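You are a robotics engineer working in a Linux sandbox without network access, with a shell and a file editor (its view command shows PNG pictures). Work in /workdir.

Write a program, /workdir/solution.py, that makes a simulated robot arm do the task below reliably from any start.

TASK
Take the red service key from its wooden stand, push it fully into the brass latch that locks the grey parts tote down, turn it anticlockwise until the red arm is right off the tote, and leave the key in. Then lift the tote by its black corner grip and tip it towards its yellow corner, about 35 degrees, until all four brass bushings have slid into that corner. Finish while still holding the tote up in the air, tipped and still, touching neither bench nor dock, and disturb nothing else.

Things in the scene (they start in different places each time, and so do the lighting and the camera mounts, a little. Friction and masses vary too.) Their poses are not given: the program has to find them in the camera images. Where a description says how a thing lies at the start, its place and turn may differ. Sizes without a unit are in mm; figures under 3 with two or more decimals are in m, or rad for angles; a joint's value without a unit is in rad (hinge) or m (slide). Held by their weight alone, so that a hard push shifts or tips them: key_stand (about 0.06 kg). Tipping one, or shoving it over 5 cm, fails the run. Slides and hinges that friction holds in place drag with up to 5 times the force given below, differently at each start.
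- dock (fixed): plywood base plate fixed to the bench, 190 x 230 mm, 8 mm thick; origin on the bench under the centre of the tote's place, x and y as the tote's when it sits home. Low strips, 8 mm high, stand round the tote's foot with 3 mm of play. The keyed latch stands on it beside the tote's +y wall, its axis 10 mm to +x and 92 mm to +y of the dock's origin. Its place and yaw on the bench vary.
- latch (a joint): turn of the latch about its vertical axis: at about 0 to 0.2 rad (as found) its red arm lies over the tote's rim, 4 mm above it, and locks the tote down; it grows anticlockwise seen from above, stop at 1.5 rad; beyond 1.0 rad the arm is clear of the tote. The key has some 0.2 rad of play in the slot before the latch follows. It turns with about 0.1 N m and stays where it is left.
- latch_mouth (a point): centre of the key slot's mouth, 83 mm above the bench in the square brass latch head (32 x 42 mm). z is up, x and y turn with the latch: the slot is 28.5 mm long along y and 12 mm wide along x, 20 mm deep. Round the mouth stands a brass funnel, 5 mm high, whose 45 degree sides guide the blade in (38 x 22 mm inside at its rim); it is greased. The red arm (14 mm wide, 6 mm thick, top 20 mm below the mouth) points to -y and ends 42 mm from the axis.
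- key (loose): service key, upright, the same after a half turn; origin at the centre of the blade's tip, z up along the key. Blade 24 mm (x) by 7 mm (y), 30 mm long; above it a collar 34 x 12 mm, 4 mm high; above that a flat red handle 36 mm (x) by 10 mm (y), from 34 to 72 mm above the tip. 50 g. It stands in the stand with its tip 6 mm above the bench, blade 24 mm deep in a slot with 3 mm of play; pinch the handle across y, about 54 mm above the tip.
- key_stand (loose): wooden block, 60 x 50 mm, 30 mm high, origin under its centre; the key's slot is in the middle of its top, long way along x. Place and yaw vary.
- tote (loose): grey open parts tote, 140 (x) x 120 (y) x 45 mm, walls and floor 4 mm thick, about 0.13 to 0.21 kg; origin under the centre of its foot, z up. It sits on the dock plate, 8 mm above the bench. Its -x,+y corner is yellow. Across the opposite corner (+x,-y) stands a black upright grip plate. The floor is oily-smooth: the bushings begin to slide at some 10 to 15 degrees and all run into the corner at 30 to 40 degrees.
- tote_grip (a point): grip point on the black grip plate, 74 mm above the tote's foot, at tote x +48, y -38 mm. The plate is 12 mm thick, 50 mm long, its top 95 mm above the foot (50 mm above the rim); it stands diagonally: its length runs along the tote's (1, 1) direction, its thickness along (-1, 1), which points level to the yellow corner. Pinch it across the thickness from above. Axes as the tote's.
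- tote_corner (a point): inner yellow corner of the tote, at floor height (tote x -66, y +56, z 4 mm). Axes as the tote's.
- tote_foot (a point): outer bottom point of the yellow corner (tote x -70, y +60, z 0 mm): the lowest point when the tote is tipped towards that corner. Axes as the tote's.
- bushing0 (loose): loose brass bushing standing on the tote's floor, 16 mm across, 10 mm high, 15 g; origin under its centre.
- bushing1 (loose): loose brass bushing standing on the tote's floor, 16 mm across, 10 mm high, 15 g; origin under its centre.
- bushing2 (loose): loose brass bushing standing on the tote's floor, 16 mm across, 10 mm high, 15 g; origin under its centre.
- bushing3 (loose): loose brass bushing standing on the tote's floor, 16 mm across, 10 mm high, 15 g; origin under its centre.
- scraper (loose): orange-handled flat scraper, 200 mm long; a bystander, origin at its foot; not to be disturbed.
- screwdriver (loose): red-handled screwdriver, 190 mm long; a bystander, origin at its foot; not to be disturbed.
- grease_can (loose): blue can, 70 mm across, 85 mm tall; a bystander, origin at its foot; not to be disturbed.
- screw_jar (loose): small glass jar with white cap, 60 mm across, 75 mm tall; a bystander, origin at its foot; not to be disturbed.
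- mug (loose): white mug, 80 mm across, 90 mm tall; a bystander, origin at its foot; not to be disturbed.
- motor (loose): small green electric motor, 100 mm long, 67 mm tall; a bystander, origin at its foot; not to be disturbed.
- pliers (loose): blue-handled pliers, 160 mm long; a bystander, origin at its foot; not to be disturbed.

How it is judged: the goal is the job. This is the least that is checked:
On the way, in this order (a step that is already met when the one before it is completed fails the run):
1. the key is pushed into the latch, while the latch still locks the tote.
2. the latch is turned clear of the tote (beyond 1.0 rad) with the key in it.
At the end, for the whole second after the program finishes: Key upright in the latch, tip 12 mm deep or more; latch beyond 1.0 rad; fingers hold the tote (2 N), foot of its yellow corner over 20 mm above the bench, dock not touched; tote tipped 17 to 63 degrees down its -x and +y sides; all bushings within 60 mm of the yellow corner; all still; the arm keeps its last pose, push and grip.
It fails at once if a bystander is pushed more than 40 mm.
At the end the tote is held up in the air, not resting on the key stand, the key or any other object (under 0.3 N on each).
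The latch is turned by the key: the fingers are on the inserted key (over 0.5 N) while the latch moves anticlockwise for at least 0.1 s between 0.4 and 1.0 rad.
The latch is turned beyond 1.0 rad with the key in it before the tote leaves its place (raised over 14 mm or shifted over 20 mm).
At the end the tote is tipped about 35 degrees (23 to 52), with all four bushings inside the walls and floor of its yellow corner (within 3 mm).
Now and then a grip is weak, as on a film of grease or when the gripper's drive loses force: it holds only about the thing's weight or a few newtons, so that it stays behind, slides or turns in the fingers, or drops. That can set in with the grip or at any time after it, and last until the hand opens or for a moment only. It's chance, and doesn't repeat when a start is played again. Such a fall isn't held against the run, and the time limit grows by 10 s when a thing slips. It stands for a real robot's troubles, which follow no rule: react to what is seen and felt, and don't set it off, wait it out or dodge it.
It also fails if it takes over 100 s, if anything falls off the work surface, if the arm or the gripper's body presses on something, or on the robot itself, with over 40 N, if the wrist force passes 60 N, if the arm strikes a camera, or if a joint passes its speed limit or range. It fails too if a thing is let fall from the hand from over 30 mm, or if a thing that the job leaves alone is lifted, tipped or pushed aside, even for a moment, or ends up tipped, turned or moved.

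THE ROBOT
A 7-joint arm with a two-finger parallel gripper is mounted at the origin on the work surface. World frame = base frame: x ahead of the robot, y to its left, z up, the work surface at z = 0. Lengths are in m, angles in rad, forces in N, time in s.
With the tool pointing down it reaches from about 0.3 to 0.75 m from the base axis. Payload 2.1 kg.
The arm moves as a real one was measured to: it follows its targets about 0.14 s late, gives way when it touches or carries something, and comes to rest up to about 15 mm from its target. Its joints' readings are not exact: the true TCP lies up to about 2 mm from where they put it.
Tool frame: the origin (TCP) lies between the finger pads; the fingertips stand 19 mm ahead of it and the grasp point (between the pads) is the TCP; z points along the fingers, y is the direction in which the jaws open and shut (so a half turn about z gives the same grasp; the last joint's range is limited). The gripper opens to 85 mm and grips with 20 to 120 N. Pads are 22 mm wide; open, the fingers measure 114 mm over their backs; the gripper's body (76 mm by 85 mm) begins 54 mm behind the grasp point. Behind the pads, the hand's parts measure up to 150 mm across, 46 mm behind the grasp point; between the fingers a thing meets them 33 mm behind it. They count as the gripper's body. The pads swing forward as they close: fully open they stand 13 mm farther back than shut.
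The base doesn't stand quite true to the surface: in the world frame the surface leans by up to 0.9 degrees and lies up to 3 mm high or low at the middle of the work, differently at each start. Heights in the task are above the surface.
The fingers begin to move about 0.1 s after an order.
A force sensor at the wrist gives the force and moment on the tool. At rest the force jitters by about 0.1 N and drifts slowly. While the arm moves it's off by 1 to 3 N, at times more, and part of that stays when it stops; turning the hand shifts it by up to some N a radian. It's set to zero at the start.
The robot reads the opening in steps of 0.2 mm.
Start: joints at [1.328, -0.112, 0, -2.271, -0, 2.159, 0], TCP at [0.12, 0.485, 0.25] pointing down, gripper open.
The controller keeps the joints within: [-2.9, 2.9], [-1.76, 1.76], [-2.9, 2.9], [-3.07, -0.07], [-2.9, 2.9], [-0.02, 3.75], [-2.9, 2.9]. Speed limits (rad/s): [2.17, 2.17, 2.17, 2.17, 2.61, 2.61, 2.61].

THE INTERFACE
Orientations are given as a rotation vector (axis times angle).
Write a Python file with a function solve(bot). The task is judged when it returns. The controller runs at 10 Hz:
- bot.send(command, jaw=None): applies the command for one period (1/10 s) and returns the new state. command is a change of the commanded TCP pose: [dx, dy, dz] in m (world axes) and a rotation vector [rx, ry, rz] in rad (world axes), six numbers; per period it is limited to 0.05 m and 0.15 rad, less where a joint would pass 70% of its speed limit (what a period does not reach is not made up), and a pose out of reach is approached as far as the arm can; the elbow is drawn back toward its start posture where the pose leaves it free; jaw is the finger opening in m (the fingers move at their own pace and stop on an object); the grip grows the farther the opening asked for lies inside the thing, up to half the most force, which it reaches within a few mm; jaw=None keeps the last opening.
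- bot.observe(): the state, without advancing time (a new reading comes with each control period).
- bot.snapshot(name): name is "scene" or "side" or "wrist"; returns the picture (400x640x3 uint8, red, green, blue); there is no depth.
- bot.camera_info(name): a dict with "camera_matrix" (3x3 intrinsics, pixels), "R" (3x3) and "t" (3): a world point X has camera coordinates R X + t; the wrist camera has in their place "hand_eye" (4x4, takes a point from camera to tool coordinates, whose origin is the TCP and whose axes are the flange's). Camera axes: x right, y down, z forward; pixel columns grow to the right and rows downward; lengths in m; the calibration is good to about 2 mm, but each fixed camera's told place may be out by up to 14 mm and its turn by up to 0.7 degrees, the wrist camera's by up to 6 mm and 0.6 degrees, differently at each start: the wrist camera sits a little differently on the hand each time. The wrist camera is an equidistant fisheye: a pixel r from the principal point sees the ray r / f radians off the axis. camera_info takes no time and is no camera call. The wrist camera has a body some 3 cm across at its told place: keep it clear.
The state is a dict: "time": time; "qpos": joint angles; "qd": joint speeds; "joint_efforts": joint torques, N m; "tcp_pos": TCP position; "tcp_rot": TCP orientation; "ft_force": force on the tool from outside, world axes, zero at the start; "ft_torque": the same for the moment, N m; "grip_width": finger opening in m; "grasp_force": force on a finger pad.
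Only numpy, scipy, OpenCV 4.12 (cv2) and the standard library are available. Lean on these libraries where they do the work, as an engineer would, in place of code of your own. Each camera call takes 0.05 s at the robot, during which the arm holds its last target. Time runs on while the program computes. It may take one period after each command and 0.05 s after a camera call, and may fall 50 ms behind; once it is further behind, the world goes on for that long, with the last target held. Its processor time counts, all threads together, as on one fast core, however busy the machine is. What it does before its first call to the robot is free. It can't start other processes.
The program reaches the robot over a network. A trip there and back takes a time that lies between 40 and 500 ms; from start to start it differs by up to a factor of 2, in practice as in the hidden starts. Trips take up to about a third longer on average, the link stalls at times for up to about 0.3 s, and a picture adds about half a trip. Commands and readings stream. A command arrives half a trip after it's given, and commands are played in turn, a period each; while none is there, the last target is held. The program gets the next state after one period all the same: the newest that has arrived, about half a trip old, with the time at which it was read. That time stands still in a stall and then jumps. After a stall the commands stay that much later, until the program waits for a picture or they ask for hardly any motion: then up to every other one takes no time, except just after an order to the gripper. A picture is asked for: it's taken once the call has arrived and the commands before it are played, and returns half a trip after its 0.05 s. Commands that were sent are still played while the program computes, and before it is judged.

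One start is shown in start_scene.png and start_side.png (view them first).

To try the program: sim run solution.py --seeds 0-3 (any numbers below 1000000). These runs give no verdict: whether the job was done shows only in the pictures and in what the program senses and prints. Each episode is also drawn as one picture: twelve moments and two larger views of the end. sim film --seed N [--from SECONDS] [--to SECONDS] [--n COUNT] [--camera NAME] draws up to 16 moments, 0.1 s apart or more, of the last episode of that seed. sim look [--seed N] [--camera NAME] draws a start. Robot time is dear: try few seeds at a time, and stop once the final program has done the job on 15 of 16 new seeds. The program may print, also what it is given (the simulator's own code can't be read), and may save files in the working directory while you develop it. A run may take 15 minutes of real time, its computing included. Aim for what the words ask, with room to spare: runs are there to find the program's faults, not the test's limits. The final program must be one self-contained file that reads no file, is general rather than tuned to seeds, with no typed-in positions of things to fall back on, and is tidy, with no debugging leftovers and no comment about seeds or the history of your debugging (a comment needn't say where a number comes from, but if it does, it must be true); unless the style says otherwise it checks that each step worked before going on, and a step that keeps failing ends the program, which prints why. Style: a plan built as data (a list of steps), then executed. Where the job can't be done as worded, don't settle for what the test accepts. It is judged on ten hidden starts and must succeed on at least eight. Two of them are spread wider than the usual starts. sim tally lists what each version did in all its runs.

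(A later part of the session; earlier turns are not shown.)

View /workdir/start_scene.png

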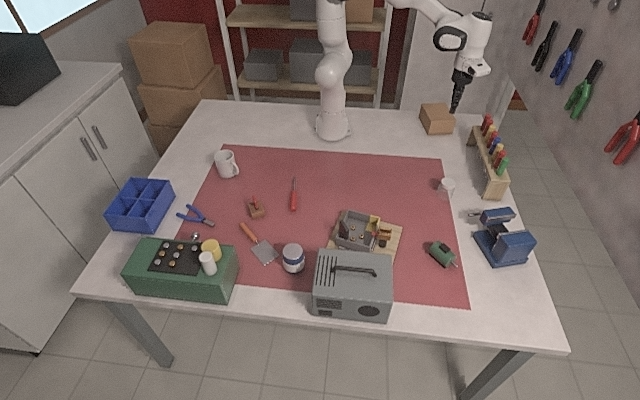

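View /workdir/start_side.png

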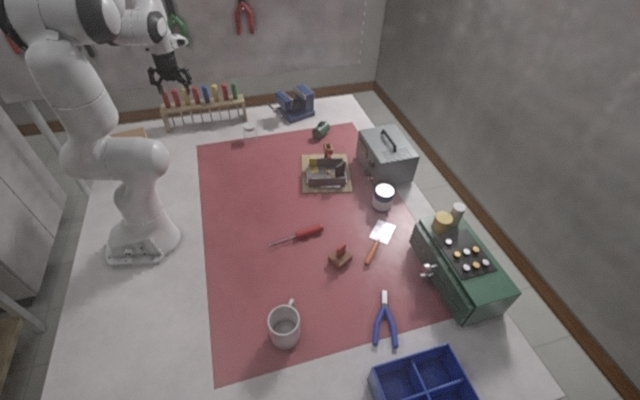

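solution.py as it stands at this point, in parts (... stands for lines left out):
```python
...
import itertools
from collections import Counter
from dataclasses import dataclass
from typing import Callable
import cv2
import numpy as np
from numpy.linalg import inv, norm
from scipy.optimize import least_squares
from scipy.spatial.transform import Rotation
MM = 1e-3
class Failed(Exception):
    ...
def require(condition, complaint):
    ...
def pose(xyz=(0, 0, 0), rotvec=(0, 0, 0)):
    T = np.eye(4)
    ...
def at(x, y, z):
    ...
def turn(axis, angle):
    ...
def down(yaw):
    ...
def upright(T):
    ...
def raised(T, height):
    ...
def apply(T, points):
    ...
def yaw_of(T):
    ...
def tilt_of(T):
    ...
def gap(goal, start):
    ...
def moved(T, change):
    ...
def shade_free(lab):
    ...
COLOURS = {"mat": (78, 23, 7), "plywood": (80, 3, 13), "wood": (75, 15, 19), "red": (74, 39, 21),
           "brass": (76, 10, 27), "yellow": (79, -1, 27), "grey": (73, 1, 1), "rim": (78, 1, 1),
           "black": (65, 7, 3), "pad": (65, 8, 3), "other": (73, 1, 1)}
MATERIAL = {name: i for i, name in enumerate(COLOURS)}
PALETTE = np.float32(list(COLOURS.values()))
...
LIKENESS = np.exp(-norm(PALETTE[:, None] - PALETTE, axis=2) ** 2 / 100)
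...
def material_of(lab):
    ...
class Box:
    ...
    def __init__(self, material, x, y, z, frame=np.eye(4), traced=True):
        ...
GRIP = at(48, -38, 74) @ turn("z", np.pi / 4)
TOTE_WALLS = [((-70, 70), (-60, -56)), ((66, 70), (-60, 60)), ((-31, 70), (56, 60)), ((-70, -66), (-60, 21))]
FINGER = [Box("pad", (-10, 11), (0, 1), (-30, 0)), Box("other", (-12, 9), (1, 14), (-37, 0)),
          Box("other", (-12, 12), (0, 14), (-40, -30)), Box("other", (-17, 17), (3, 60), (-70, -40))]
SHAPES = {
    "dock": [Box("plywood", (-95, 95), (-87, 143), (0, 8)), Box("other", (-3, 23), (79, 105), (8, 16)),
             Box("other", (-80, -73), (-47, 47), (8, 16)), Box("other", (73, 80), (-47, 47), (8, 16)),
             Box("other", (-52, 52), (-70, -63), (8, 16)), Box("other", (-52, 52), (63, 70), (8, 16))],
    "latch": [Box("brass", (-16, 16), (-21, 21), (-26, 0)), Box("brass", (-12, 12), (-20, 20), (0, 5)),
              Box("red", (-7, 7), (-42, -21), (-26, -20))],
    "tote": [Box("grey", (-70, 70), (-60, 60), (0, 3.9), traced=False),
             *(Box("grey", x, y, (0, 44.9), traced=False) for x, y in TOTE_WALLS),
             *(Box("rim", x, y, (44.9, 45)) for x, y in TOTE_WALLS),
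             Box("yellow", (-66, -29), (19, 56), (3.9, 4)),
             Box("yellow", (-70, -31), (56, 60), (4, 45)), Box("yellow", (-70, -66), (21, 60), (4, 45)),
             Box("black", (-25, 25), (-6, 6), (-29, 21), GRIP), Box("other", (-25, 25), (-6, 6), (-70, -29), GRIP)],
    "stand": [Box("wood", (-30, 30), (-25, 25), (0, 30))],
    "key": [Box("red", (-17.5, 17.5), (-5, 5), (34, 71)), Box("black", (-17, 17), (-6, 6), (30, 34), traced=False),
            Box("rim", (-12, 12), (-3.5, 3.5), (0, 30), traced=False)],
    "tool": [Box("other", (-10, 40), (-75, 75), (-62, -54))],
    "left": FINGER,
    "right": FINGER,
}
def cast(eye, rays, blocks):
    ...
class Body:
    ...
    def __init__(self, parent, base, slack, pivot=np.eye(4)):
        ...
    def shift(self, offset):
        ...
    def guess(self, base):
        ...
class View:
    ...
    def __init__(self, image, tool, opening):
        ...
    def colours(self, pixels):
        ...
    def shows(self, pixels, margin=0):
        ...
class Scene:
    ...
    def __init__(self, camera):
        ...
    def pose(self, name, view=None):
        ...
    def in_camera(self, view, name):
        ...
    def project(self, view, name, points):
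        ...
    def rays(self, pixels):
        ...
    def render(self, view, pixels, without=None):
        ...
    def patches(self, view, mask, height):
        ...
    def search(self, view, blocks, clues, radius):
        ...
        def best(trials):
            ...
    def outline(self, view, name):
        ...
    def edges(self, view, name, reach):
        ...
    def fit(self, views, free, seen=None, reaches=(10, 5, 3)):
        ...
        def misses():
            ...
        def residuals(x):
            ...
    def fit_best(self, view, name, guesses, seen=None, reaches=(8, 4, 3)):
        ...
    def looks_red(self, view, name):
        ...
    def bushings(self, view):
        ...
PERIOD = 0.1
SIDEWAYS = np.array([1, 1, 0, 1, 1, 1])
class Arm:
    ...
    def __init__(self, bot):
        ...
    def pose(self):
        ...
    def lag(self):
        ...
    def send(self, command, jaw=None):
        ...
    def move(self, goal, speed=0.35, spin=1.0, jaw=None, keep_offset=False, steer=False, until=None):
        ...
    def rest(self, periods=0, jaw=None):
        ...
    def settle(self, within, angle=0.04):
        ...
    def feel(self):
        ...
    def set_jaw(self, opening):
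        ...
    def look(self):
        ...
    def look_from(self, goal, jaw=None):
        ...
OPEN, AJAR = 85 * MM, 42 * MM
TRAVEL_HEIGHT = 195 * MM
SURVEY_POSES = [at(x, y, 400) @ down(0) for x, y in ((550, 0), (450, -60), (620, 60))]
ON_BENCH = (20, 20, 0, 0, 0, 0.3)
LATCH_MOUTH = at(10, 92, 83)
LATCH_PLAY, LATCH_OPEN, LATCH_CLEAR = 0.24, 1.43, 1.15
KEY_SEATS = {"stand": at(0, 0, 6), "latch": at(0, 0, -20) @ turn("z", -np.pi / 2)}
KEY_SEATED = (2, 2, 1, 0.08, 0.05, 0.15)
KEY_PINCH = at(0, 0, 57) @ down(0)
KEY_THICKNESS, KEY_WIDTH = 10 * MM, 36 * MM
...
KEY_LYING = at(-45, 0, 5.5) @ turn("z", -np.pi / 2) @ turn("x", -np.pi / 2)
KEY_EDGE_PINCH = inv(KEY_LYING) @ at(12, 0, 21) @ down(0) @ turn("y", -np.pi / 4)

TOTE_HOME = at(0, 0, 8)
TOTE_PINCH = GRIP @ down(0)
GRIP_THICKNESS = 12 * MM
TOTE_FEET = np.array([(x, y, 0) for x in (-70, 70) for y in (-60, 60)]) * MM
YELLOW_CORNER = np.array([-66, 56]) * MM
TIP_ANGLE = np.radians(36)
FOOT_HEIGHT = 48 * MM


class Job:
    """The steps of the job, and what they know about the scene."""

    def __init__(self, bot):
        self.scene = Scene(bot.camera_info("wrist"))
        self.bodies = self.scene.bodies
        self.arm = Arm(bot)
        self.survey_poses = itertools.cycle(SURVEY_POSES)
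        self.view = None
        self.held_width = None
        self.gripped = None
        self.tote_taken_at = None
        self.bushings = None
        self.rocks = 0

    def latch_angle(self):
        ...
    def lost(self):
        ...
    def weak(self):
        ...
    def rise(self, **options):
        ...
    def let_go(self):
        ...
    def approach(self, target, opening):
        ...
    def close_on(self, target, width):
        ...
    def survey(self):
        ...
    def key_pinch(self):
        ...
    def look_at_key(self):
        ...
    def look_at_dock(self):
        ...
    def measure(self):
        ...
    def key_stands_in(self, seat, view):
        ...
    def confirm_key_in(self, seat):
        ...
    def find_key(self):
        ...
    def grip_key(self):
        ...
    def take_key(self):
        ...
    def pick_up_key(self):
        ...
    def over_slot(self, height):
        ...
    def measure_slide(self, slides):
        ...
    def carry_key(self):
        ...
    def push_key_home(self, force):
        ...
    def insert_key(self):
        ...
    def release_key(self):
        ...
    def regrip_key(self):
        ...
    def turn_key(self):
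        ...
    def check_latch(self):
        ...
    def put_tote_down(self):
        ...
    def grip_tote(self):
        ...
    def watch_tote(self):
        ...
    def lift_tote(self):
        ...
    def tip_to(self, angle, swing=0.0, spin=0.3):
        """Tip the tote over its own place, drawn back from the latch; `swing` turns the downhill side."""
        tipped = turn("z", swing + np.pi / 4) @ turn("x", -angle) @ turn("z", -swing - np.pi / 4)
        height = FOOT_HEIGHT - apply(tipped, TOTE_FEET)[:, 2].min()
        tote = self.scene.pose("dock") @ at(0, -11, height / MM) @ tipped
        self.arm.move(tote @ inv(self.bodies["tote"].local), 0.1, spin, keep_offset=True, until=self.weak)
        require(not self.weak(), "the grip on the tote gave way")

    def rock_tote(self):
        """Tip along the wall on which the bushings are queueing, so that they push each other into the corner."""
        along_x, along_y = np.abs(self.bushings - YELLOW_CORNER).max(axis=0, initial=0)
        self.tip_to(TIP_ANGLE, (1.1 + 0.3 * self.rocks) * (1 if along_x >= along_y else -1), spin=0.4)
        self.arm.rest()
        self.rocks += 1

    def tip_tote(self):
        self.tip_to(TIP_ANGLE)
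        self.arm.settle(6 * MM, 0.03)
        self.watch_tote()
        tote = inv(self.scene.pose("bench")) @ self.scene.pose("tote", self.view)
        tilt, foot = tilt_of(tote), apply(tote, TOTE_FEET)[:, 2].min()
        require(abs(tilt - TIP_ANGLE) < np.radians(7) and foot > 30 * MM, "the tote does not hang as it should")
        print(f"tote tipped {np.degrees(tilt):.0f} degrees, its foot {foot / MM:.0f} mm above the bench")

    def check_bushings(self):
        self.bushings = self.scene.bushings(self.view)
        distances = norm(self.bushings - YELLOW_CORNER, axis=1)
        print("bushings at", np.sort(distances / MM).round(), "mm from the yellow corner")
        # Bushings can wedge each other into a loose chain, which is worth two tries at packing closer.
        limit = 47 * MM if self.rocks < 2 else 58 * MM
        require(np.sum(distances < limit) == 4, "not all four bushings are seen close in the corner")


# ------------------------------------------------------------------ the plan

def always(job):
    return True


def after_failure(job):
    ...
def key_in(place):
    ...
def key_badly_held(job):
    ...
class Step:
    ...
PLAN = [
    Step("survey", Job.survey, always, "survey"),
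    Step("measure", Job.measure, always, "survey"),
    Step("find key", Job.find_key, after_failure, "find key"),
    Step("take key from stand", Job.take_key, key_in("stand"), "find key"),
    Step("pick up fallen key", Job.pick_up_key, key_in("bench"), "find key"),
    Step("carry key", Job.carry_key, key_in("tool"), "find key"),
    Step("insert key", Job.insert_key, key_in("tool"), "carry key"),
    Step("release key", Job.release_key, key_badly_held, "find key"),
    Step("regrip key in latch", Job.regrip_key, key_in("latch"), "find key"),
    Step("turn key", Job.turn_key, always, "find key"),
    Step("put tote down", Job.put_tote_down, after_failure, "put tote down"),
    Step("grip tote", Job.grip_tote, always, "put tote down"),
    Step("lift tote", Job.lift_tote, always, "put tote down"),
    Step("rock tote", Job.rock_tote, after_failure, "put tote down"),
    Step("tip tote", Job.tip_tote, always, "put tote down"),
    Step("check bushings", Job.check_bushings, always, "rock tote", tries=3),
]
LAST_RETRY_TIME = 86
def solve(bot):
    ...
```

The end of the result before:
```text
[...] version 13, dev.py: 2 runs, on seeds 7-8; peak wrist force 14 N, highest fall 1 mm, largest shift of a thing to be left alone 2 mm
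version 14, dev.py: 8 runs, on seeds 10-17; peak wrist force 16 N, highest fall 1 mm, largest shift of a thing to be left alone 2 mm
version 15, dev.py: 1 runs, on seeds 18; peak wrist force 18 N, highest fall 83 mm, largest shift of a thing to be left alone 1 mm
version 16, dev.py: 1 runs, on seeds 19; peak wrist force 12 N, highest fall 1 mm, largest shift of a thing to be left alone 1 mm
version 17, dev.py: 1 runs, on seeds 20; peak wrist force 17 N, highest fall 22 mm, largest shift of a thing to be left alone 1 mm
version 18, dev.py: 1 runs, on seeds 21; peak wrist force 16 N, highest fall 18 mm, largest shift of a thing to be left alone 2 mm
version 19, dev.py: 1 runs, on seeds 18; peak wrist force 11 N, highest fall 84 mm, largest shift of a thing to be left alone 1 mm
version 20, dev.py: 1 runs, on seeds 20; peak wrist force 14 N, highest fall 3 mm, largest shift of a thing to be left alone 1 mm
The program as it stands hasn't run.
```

```bash
cd /workdir && python3 - <<'E'
import pickle,cv2,numpy as np
O=[]
for f in ('data/r_6298_567.pkl','data/r_6298_631.pkl'):
    info,log,shots,first=pickle.load(open(f,'rb'))
    print(f,[(i,round(s[2]['time'],1)) for i,s in enumerate(shots)])
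    for s in shots[-3:]:
        O.append(cv2.putText(cv2.resize(s[1][30:300,270:590,::-1],None,fx=1.8,fy=1.8),'%.1f'%s[2]['time'],(5,20),0,.6,(255,255,255),2))
cv2.imwrite('m.png',np.vstack([np.hstack(O[:3]),np.hstack(O[3:])]))
E
cat off.py; cat inj.py; cat plog.py
```

View /workdir/m.png

```text
data/r_6298_567.pkl [(0, 3.6), (1, 7.7), (2, 11.2), (3, 20.5), (4, 34.7), (5, 42.0), (6, 47.3), (7, 55.5), (8, 63.8)]
data/r_6298_631.pkl [(0, 4.5), (1, 8.2), (2, 12.5), (3, 22.7), (4, 27.9), (5, 31.3), (6, 34.7), (7, 49.8), (8, 57.1), (9, 62.3), (10, 71.0)]
from solution import *
import pickle,time,glob,sys
np.set_printoptions(precision=1,suppress=True,linewidth=250)
U=np.array([1e3,1e3,1e3,100,100,100])
def draw(sc,v,im,names,z=2):
    o=cv2.resize(im[...,::-1],None,fx=z,fy=z,interpolation=cv2.INTER_CUBIC)
    for n in names:
        p,px,nm,st=sc.outline(v,n)
        for q in px: cv2.circle(o,tuple(np.int32(((q+.5)*z-.5)*16)),16,(255,255,0),-1,cv2.LINE_AA,4)
    return o
def load(f,n=3):
    info,log,shots=pickle.load(open(f,'rb'))[:3]
    V=[View(im,pose(s['tcp_pos'],s['tcp_rot']),s['grip_width']) for _,im,s in shots]
    class Bot:
        def camera_info(_,n): return info[n]
        def observe(_): return shots[0][2]
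    job=Job(Bot());it=iter(V);job.arm.look_from=lambda *a:next(it)
    try:
        job.survey()
        if len(V)>2:job.measure()
    except Failed as e: print(f,'FAILED',e)
    return job,V,shots
def grid(I,c):
    I=list(I)
    while len(I)%c:I.append(I[0]*0)
    cv2.imwrite('m.png',np.vstack([np.hstack(I[i:i+c]) for i in range(0,len(I),c)]))

CUR = {'step': None, 'n': 0, 'done': False}
def _mark(step):
    act = step.action
    def run(job):
        CUR['step'], CUR['n'] = step.name, 0
        act(job)
    step.action = run
for _s in PLAN: _mark(_s)
def inject(tap, c, jaw):
    CUR['n'] += 1
    if not CUR['done'] and CUR['step'] == INJ[0] and CUR['n'] >= INJ[1]:
        CUR['k'] = CUR.get('k', 0) + 1
        if CUR['k'] == 1: print('INJECT')
    if CUR.get('k') and not CUR['done']:
        if CUR['step'] != INJ[0] or CUR['n'] < INJ[1]: CUR['k'] += 1
        if CUR['k'] <= INJ[3]: return c, INJ[2]
        CUR['done'] = True; return c, 0.0
    return c, jaw
import pickle,sys,numpy as np
from scipy.spatial.transform import Rotation as Ro
np.set_printoptions(precision=1,suppress=True,linewidth=220,floatmode='fixed')
info,log,shots=pickle.load(open(sys.argv[1],'rb'))[:3]
a,b=float(sys.argv[2]),float(sys.argv[3]); k=int(sys.argv[4]) if len(sys.argv)>4 else 1
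p=log[0][2]['tcp_pos'].copy();r=Ro.from_rotvec(log[0][2]['tcp_rot'])
for i,(c,j,s) in enumerate(log):
    p=p+c[:3];r=Ro.from_rotvec(c[3:])*r
    if a<=s['time']<=b and i%k==0: print('%.2f'%s['time'],p*1e3,(s['tcp_pos']-p)*1e3,np.degrees((Ro.from_rotvec(s['tcp_rot'])*r.inv()).as_rotvec()),'F',s['ft_force'],'T',s['ft_torque']*10,'w %.1f g %.0f qd %.2f'%(s['grip_width']*1e3,s['grasp_force'],np.abs(s['qd']).max()))
```

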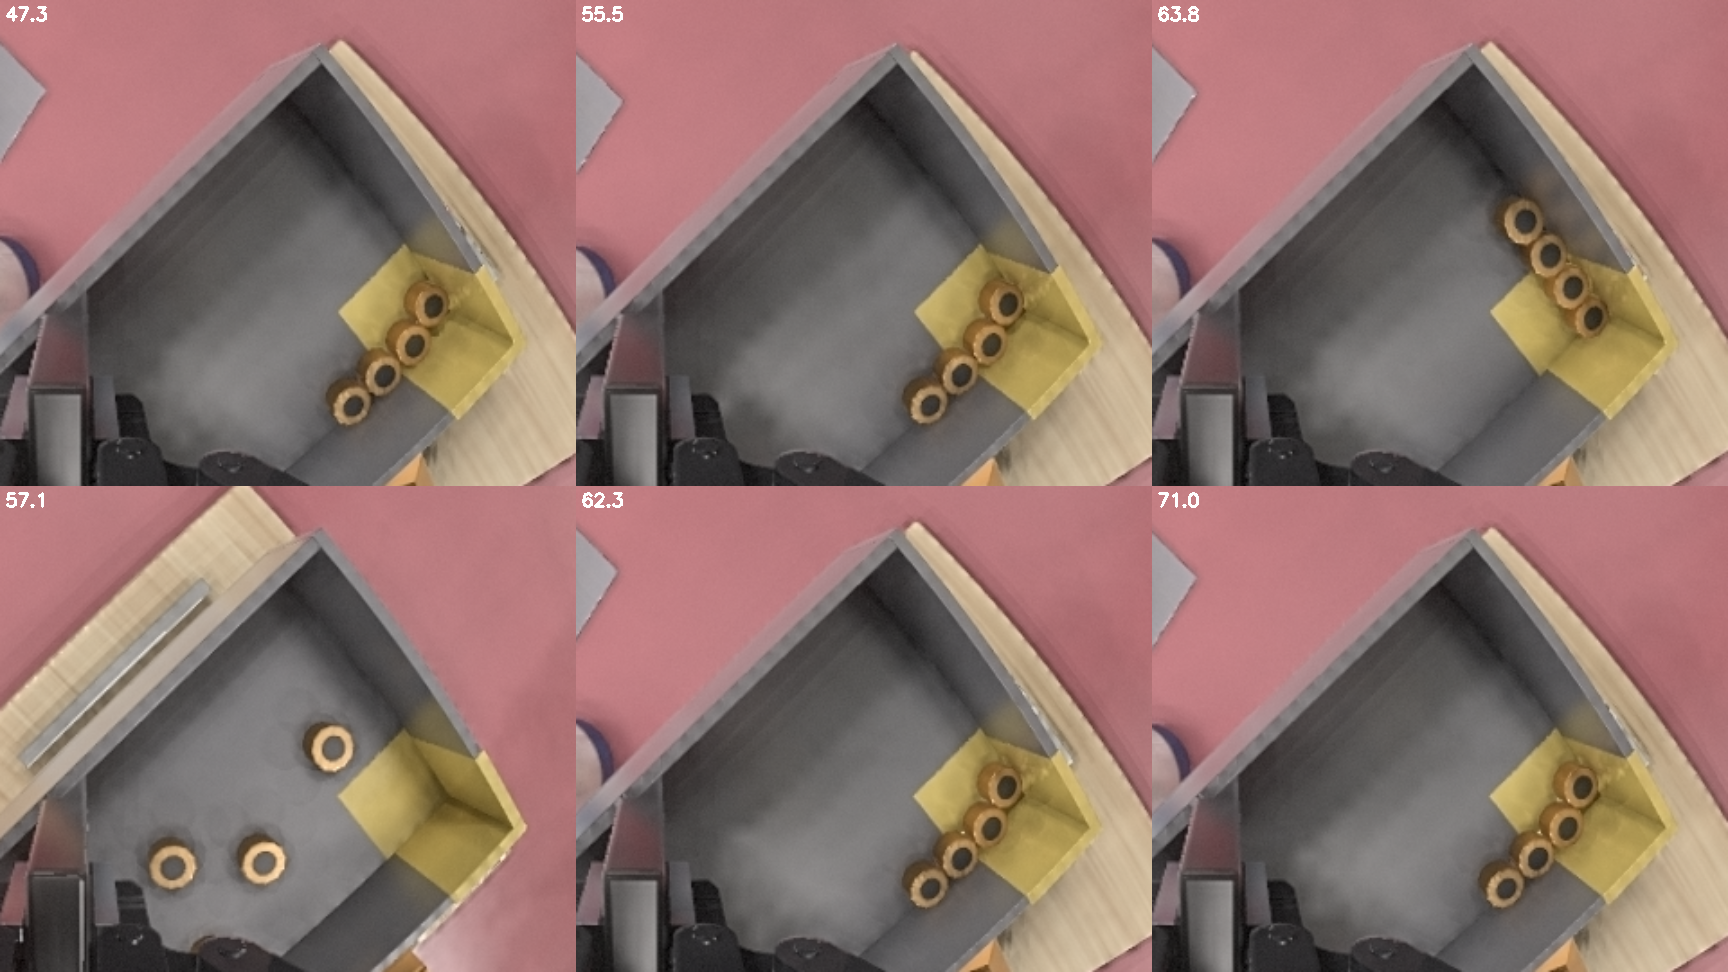

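```bash
cd /workdir && python3 - <<'E'
s=open('solution.py').read()
old=s[s.index('    def rock_tote(self):'):s.index('    def tip_tote(self):')]
s=s.replace(old,'''    def rock_tote(self):
        """Tip along each wall of the corner in turn, to free bushings that stick or have wedged each other."""
        for swing in (-0.75, 0.75):
            self.tip_to(ROCK_ANGLE, swing, spin=0.5)
        self.rocked = True

''')
old=s[s.index('    def check_bushings(self):'):s.index('# ------------------------------------------------------------------ the plan')]
s=s.replace(old,'''    def check_bushings(self):
        distances = norm(self.scene.bushings(self.view) - YELLOW_CORNER, axis=1)
        print("bushings at", np.sort(distances / MM).round(), "mm from the yellow corner")
        # Four in a row from the corner reach 57 mm and can slide no farther, but a rock may pack them closer.
        limit = 59 * MM if self.rocked else 47 * MM
        require(np.sum(distances < limit) == 4, "not all four bushings are seen close in the corner")


''')
s=s.replace('''        self.bushings = None
        self.rocks = 0
''','''        self.rocked = False
''')
s=s.replace("TIP_ANGLE = np.radians(36)","TIP_ANGLE, ROCK_ANGLE = np.radians([36, 40])")
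open('solution.py','w').write(s)
E
cat > t11.py <<'E'
from off import *
seen=set()
for f in sorted(glob.glob('data/r_*')):
    k=f[7:11]
    if k in seen: continue
    seen.add(k)
    job,V,shots=load(f);sc=job.scene
    log=pickle.load(open(f,'rb'))[1]
    q=np.array([s['qpos'] for _,_,s in log])
    d,s=sc.pose('dock'),sc.pose('stand')
    print(k,d[:2,3]*1e3,'%.2f'%yaw_of(d),s[:2,3]*1e3,'%.2f'%((yaw_of(s)+np.pi/2)%np.pi-np.pi/2),q.min(0),q.max(0))
E
python3 t11.py; python3 -m pyflakes solution.py 2>&1 | head; awk 'length>120' solution.py
```

```text
0094 [593.9  72.2] -0.15 [ 368.7 -233.8] -0.25 [-0.5 -0.4 -0.5 -2.6 -0.9  1.8 -0.6] [ 1.3  0.5  0.3 -1.7  0.   2.7  1.9]
0516 [514.4  21.7] -0.24 [ 491.3 -204.9] -0.41 [-0.4 -0.4 -0.5 -2.4 -0.9  1.8 -0.6] [ 1.3  0.3  0.2 -1.8  0.   2.6  2. ]
0879 [519.6  14.6] 0.16 [ 451.6 -317.4] 0.22 [-0.6 -0.4 -0.5 -2.5 -1.1  1.8 -1. ] [ 1.3  0.4  0.3 -1.8  0.   2.7  1.5]
1363 [508.1   5.7] -0.10 [ 497.9 -338.3] 0.39 [-0.6 -0.4 -0.5 -2.5 -1.   1.8 -1. ] [ 1.3  0.5  0.2 -1.8  0.   2.6  1.7]
1407 [616.3  92. ] -0.09 [ 455.9 -410.2] -0.07 [-0.7 -0.4 -0.5 -2.4 -0.9  1.8 -0.7] [ 1.3  0.6  0.2 -1.6  0.1  2.5  1.8]
2859 [529.5 142.9] -0.16 [ 458.8 -255.4] 0.38 [-0.5 -0.4 -0.5 -2.6 -1.6  1.8 -0.8] [ 1.3  0.5  0.3 -1.7  0.   2.9  2. ]
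3947 [529. 179.] -0.08 [ 632.3 -226.1] 0.85 [-0.3 -0.4 -0.5 -2.4 -0.9  1.8 -1.1] [ 1.3  0.6  0.1 -1.7  0.   2.4  2.1]
4341 [511.9  90.5] -0.31 [ 536.9 -319.8] 0.26 [-0.5 -0.4 -0.5 -2.4 -0.8  1.8 -0.8] [ 1.3  0.5  0.2 -1.8  0.   2.5  2.1]
4511 [505.7 202.2] -0.29 [ 485.  -299.8] 0.04 [-0.5 -0.4 -0.5 -2.4 -1.7  1.8 -1.3] [ 1.3  0.6  0.2 -1.8  0.1  2.7  2.3]
5175 [448.2 100.4] -0.22 [ 528.2 -270.1] 0.21 [-0.4 -0.4 -0.5 -2.9 -1.6  1.8 -0.7] [ 1.3  0.4  0.3 -1.8  0.   2.9  2.1]
5324 [604.  146.1] -0.28 [ 466.9 -226.3] -0.37 [-0.4 -0.4 -0.5 -2.4 -0.7  1.8 -0.4] [ 1.3  0.6  0.2 -1.6  0.   2.6  2. ]
5749 [540.8  49.9] 0.32 [ 496.  -242.4] 0.12 [-0.4 -0.4 -0.5 -2.5 -1.1  1.8 -1.1] [ 1.3  0.4  0.2 -1.8  0.   2.8  1.5]
5791 [619.8 186.6] -0.30 [ 515.6 -118.3] -0.08 [-0.2 -0.4 -0.5 -2.4 -1.3  1.4 -0.3] [ 1.3  1.   0.1 -0.9  0.1  2.8  2.2]
6020 [648.  -25.7] 0.25 [ 531.4 -350.9] -0.96 [-0.5 -0.4 -0.5 -2.4 -0.9  1.8 -1.1] [ 1.3  0.7  0.1 -1.5  0.1  2.9  1.4]
6298 [619.7  74.9] 0.02 [ 436.5 -283.5] -0.70 [-0.6 -0.4 -0.5 -2.4 -0.9  1.8 -1.7] [ 1.3  0.6  0.7 -1.6  0.9  3.1  1.7]
6541 [618.  196.8] -0.19 [ 458.5 -238.8] -0.42 [-0.4 -0.4 -0.5 -2.4 -0.7  1.8 -0.4] [ 1.3  0.6  0.2 -1.4  0.   2.6  2. ]
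6630 [630.8  25.3] -0.08 [ 563.  -403.8] 0.40 [-0.6 -0.4 -0.5 -2.4 -0.9  1.8 -1. ] [ 1.3  0.7  0.1 -1.5  0.   2.5  1.8]
7105 [493.3  26.1] -0.29 [ 537.4 -266. ] -0.35 [-0.4 -0.4 -0.5 -2.5 -0.9  1.8 -0.5] [ 1.3  0.5  0.2 -1.8  0.   2.5  1.9]
7545 [561.7  36.3] -0.32 [ 567.2 -165.2] -0.20 [-0.3 -0.4 -0.5 -2.4 -0.9  1.8 -0.5] [ 1.3  0.4  0.1 -1.8  0.   2.5  2. ]
8360 [510.7 190.2] 0.06 [ 441.8 -214.3] 0.22 [-0.4 -0.4 -0.5 -2.4 -0.9  1.8 -0.7] [ 1.3  0.4  0.4 -1.8  0.   2.7  2. ]
9768 [542.3 175.3] 0.20 [ 398.1 -184.7] -0.09 [-0.4 -0.4 -0.5 -2.6 -1.   1.8 -0.8] [ 1.3  0.5  0.4 -1.8  0.   2.7  1.8]
        require(scene.fit_best(view, "tote", guesses, reaches=(14, 8, 4, 3)) > 0.4, "the tote is not to be seen standing")
```

```bash
cd /workdir && cat > kin.py <<'E'
from off import *
DH=[(0,.333,0),(0,0,-np.pi/2),(0,.316,np.pi/2),(.0825,0,np.pi/2),(-.0825,.384,-np.pi/2),(0,0,np.pi/2),(.088,0,np.pi/2)]
def chain(q):
    T=np.eye(4);F=[]
    for (a,d,al),t in zip(DH,q):
        T=T@turn('x',al)@pose((a,0,0))@turn('z',t)@pose((0,0,d));F.append(T)
    return F
log=pickle.load(open('data/r_5175_478.pkl','rb'))[1]
s=log[0][2];TOOL=inv(chain(s['qpos'])[-1])@pose(s['tcp_pos'],s['tcp_rot'])
Q0=np.array([1.328,-0.112,0,-2.271,0,2.159,0]);LO=np.array([-2.9,-1.76,-2.9,-3.07,-2.9,-.02,-2.9]);HI=np.array([2.9,1.76,2.9,-.07,2.9,3.75,2.9])
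def step(q,T):
    for i in range(6):
        F=chain(q);E=F[-1]@TOOL
        J=np.array([np.r_[np.cross(f[:3,2],E[:3,3]-f[:3,3]),f[:3,2]] for f in F]).T
        P=J.T@inv(J@J.T+1e-4*np.eye(6))
        q=np.clip(q+P@gap(T,E)+(np.eye(7)-P@J)@(Q0-q)*(0.03 if i==0 else 0),LO,HI)
    return q
def run(x,y,yaw):
    dock=at(x,y,0)@turn('z',yaw);grip=TOTE_PINCH
    def tip(angle,swing):
        tipped = turn("z", swing + np.pi / 4) @ turn("x", -angle) @ turn("z", -swing - np.pi / 4)
        height = FOOT_HEIGHT - apply(tipped, TOTE_FEET)[:, 2].min()
        return dock @ at(0, -11, height / MM) @ tipped@grip
    L=dock@LATCH_MOUTH
    W=[(SURVEY_POSES[0],1),(dock@at(10,50,195)@down(-1.3),1),(at(480,-260,150)@down(0),1),(L@turn('z',.1)@KEY_SEATS['latch']@at(0,0,70)@KEY_PINCH,.9),(L@turn('z',.1)@KEY_SEATS['latch']@KEY_PINCH,1),(L@turn('z',1.67)@KEY_SEATS['latch']@KEY_PINCH,.7),(dock@at(55,45,195)@down(.4),1),(dock@TOTE_HOME@grip,1),(tip(TIP_ANGLE,0),.3),(tip(ROCK_ANGLE,-.75),.5),(tip(ROCK_ANGLE,.75),.5),(tip(TIP_ANGLE,0),.3)]
    q=Q0;T=chain(q)[-1]@TOOL;out=[]
    for G,sp in W:
        c=gap(G,T);n=int(max(norm(c[:3])/.35,norm(c[3:])/sp)*10)+3;v=0
        for k in range(1,n+1):
            q2=step(q,moved(T,c*k/n));v=max(v,np.max(np.abs(q2-q)*10/[2.17,2.17,2.17,2.17,2.61,2.61,2.61]));q=q2
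        T=G;e=gap(G,chain(q)[-1]@TOOL);out.append((norm(e[:3])*1e3,norm(e[3:]),v,np.minimum(q-LO,HI-q).min(),q))
    return out
if __name__=='__main__':
  print(max(norm(gap(chain(s['qpos'])[-1]@TOOL,pose(s['tcp_pos'],s['tcp_rot']))) for _,_,s in log))
  for x,y,yaw in [(448,100,-.22)]+list(itertools.product((400,450,700),(-80,260),(-.55,.55))):
    o=run(x,y,yaw)
    print(x,y,yaw,'err',np.array([a[0] for a in o]).round(),'margin',np.array([a[3] for a in o]),'v',np.array([a[2] for a in o[8:]]),o[8][4])
E
python3 kin.py
```

```text
3.302678759910529e-15
448 100 -0.22 err [0. 0. 0. 0. 0. 0. 0. 0. 0. 0. 0. 0.] margin [1.3 0.7 0.9 0.8 0.7 0.7 0.8 0.6 0.5 1.1 0.2 0.5] v [0.3 0.2 0.5 0.3] [ 0.8 -0.2 -0.4 -2.5 -0.9  2.2  0.5]
400 -80 -0.55 err [0. 0. 0. 0. 0. 0. 0. 0. 0. 0. 0. 0.] margin [1.3 0.5 0.9 0.6 0.5 0.5 0.7 0.5 0.4 0.8 0.  0.4] v [0.4 0.2 0.4 0.2] [ 0.5 -0.4 -0.4 -2.7 -1.   2.2  0.5]
400 -80 0.55 err [0. 0. 0. 0. 0. 0. 0. 0. 0. 0. 0. 0.] margin [1.3 0.4 0.9 0.3 0.2 0.2 0.5 0.6 0.2 0.3 0.2 0.1] v [0.4 0.2 0.5 0.5] [-0.  -0.4 -0.5 -2.9 -1.5  3.1 -0.4]
400 260 -0.55 err [0. 0. 0. 0. 0. 0. 0. 0. 0. 0. 0. 0.] margin [1.3 0.5 0.9 0.3 0.4 0.9 0.9 0.6 0.9 1.2 0.4 0.9] v [0.2 0.2 0.3 0.1] [ 1.1  0.1 -0.3 -2.2 -0.5  1.9  0.8]
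400 260 0.55 err [0. 0. 0. 0. 0. 0. 0. 0. 0. 0. 0. 0.] margin [1.3 0.7 0.9 0.7 0.7 0.7 0.9 0.8 0.4 0.9 0.4 0.4] v [0.3 0.2 1.3 0.6] [ 0.9 -0.2 -0.3 -2.6 -1.1  2.5  0.3]
450 -80 -0.55 err [0. 0. 0. 0. 0. 0. 0. 0. 0. 0. 0. 0.] margin [1.3 0.7 0.9 0.7 0.7 0.7 0.8 0.6 0.5 1.  0.2 0.5] v [0.3 0.2 0.4 0.2] [ 0.6 -0.2 -0.6 -2.6 -1.   2.2  0.5]
450 -80 0.55 err [0. 0. 0. 0. 0. 0. 0. 0. 0. 0. 0. 0.] margin [1.3 0.5 0.9 0.4 0.4 0.4 0.6 0.7 0.3 0.5 0.3 0.2] v [0.6 0.2 0.6 0.8] [-0.  -0.2 -0.4 -2.8 -1.4  3.2 -0.3]
450 260 -0.55 err [0. 0. 0. 0. 0. 0. 0. 0. 0. 0. 0. 0.] margin [1.3 0.6 0.9 0.4 0.5 1.1 1.  0.7 1.  1.1 0.5 1. ] v [0.2 0.3 0.4 0.2] [ 1.1  0.2 -0.4 -2.1 -0.5  1.9  0.7]
450 260 0.55 err [0. 0. 0. 0. 0. 0. 0. 0. 0. 0. 0. 0.] margin [1.3 0.8 0.9 0.8 0.8 0.8 1.  0.9 0.6 1.  0.6 0.6] v [0.3 0.2 4.3 1.2] [ 1.  -0.1 -0.4 -2.5 -1.1  2.6  0.2]
700 -80 -0.55 err [  0.   0.   0.   0.   0.   0.   0.   0.   0.  33. 238.   0.] margin [1.3 1.  0.9 0.9 0.8 0.9 0.9 0.9 1.2 0.3 0.  0.3] v [ 0.1  2.8  2.8 16.2] [ 0.6  0.6 -0.7 -1.7 -0.3  2.3  0. ]
700 -80 0.55 err [0. 0. 0. 0. 0. 0. 0. 0. 0. 0. 0. 0.] margin [1.3 1.2 0.9 1.3 1.2 1.2 1.1 0.8 0.7 1.1 0.6 0.7] v [0.3 0.5 0.4 0.4] [ 0.2  0.4 -0.3 -2.1 -0.   3.1 -1.4]
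700 260 -0.55 err [  0.   0.   0.  67.  33. 163.  60.   0.   0. 144.   0.   0.] margin [1.3 0.6 0.9 0.6 0.2 0.  1.  0.9 0.8 0.4 0.4 0.6] v [ 0.1  5.5 20.1  0.4] [ 0.7  0.9 -0.4 -1.  -0.3  1.7  0.3]
700 260 0.55 err [0. 0. 0. 0. 0. 0. 0. 0. 0. 0. 0. 0.] margin [1.3 1.  0.9 1.  0.9 1.  0.6 0.6 1.  0.8 0.6 1. ] v [0.6 0.5 0.6 0.4] [ 0.8  0.5 -0.5 -1.8 -0.4  2.8 -0.5]
```

```bash
cd /workdir && python3 - <<'E'
s=open('solution.py').read()
s=s.replace('''        require(scene.fit_best(view, "tote", guesses, reaches=(14, 8, 4, 3)) > 0.4, "the tote is not to be seen standing")
''','''        share = scene.fit_best(view, "tote", guesses, reaches=(14, 8, 4, 3))
        require(share > 0.4, "the tote is not to be seen standing")
''')
open('solution.py','w').write(s)
import ast,re
names=set()
for n in ast.walk(ast.parse(s)):
    if isinstance(n,(ast.FunctionDef,ast.ClassDef)): names.add(n.name)
    if isinstance(n,ast.Name): names.add(n.id)
    if isinstance(n,ast.Attribute) and isinstance(n.ctx,ast.Store): names.add(n.attr)
    if isinstance(n,ast.arg): names.add(n.arg)
print([n for n in names if len(re.findall(r'\b%s\b'%n,s))<2 and n not in dir(__builtins__)])
E
md5sum solution.py; sim run solution.py --seeds 100-103
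```

```text
['solve']
49a8787c8397b5e2d16771e94e59c1b4  solution.py
seed 100: ran (62.23 s, 1.45 s of it while the program computed)
  peaks (forces smoothed over 0.04 s; joint_speed as a share of its limit): {'wrist_N': 14.92, 'joint_speed': 0.59}
  printed:
      3.8 s  survey: done
     12.1 s  measure: done
     18.1 s  take key from stand: done
     22.1 s  carry key: done
     28.4 s  insert key: done
     36.4 s  turn key: done
     44.2 s  grip tote: done
     46.9 s  lift tote: done
    tote tipped 36 degrees, its foot 49 mm above the bench
     52.2 s  tip tote: done
    bushings at [20. 23. 39. 55.] mm from the yellow corner
     52.2 s  check bushings: FAILED, not all four bushings are seen close in the corner
     56.0 s  rock tote: done
    tote tipped 36 degrees, its foot 49 mm above the bench
     60.6 s  tip tote: done
    bushings at [12. 27. 27. 42.] mm from the yellow corner
     60.6 s  check bushings: done
    The job is done.
seed 101: ran (43.25 s, 1.36 s of it while the program computed)
  peaks (forces smoothed over 0.04 s; joint_speed as a share of its limit): {'wrist_N': 16.01, 'joint_speed': 0.61}
  printed:
      3.4 s  survey: done
     10.3 s  measure: done
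     15.8 s  take key from stand: done
     19.2 s  carry key: done
     23.4 s  insert key: done
     30.9 s  turn key: done
     34.9 s  grip tote: done
     37.1 s  lift tote: done
    tote tipped 36 degrees, its foot 47 mm above the bench
     41.7 s  tip tote: done
    bushings at [12. 26. 26. 41.] mm from the yellow corner
     41.7 s  check bushings: done
    The job is done.
seed 102: ran (58.96 s, 1.46 s of it while the program computed)
  peaks (forces smoothed over 0.04 s; joint_speed as a share of its limit): {'wrist_N': 14.29, 'joint_speed': 0.54}
  printed:
      3.7 s  survey: done
     11.2 s  measure: done
     17.3 s  take key from stand: done
     20.9 s  carry key: done
     28.4 s  insert key: done
     36.2 s  turn key: done
     40.9 s  grip tote: done
     43.5 s  lift tote: done
    tote tipped 37 degrees, its foot 49 mm above the bench
     48.9 s  tip tote: done
    bushings at [22. 22. 37. 53.] mm from the yellow corner
     48.9 s  check bushings: FAILED, not all four bushings are seen close in the corner
     52.7 s  rock tote: done
    tote tipped 36 degrees, its foot 47 mm above the bench
     57.3 s  tip tote: done
    bushings at [12. 26. 27. 42.] mm from the yellow corner
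     57.3 s  check bushings: done
    The job is done.
seed 103: ran (52.95 s, 1.31 s of it while the program computed)
  peaks (forces smoothed over 0.04 s; joint_speed as a share of its limit): {'wrist_N': 16.17, 'joint_speed': 0.53}
  printed:
      3.8 s  survey: done
     12.2 s  measure: done
     18.1 s  take key from stand: done
     22.5 s  carry key: done
     27.7 s  insert key: done
     35.7 s  turn key: done
     43.5 s  grip tote: done
     46.0 s  lift tote: done
    tote tipped 36 degrees, its foot 48 mm above the bench
     51.4 s  tip tote: done
    bushings at [12. 26. 27. 42.] mm from the yellow corner
     51.4 s  check bushings: done
    The job is done.
seed 100 drawn, picture: /workdir/pics/film_50_100.png
seed 101 drawn, picture: /workdir/pics/film_50_101.png
seed 102 drawn, picture: /workdir/pics/film_50_102.png
seed 103 drawn, picture: /workdir/pics/film_50_103.png
4 run
```

View /workdir/pics/film_50_100.png

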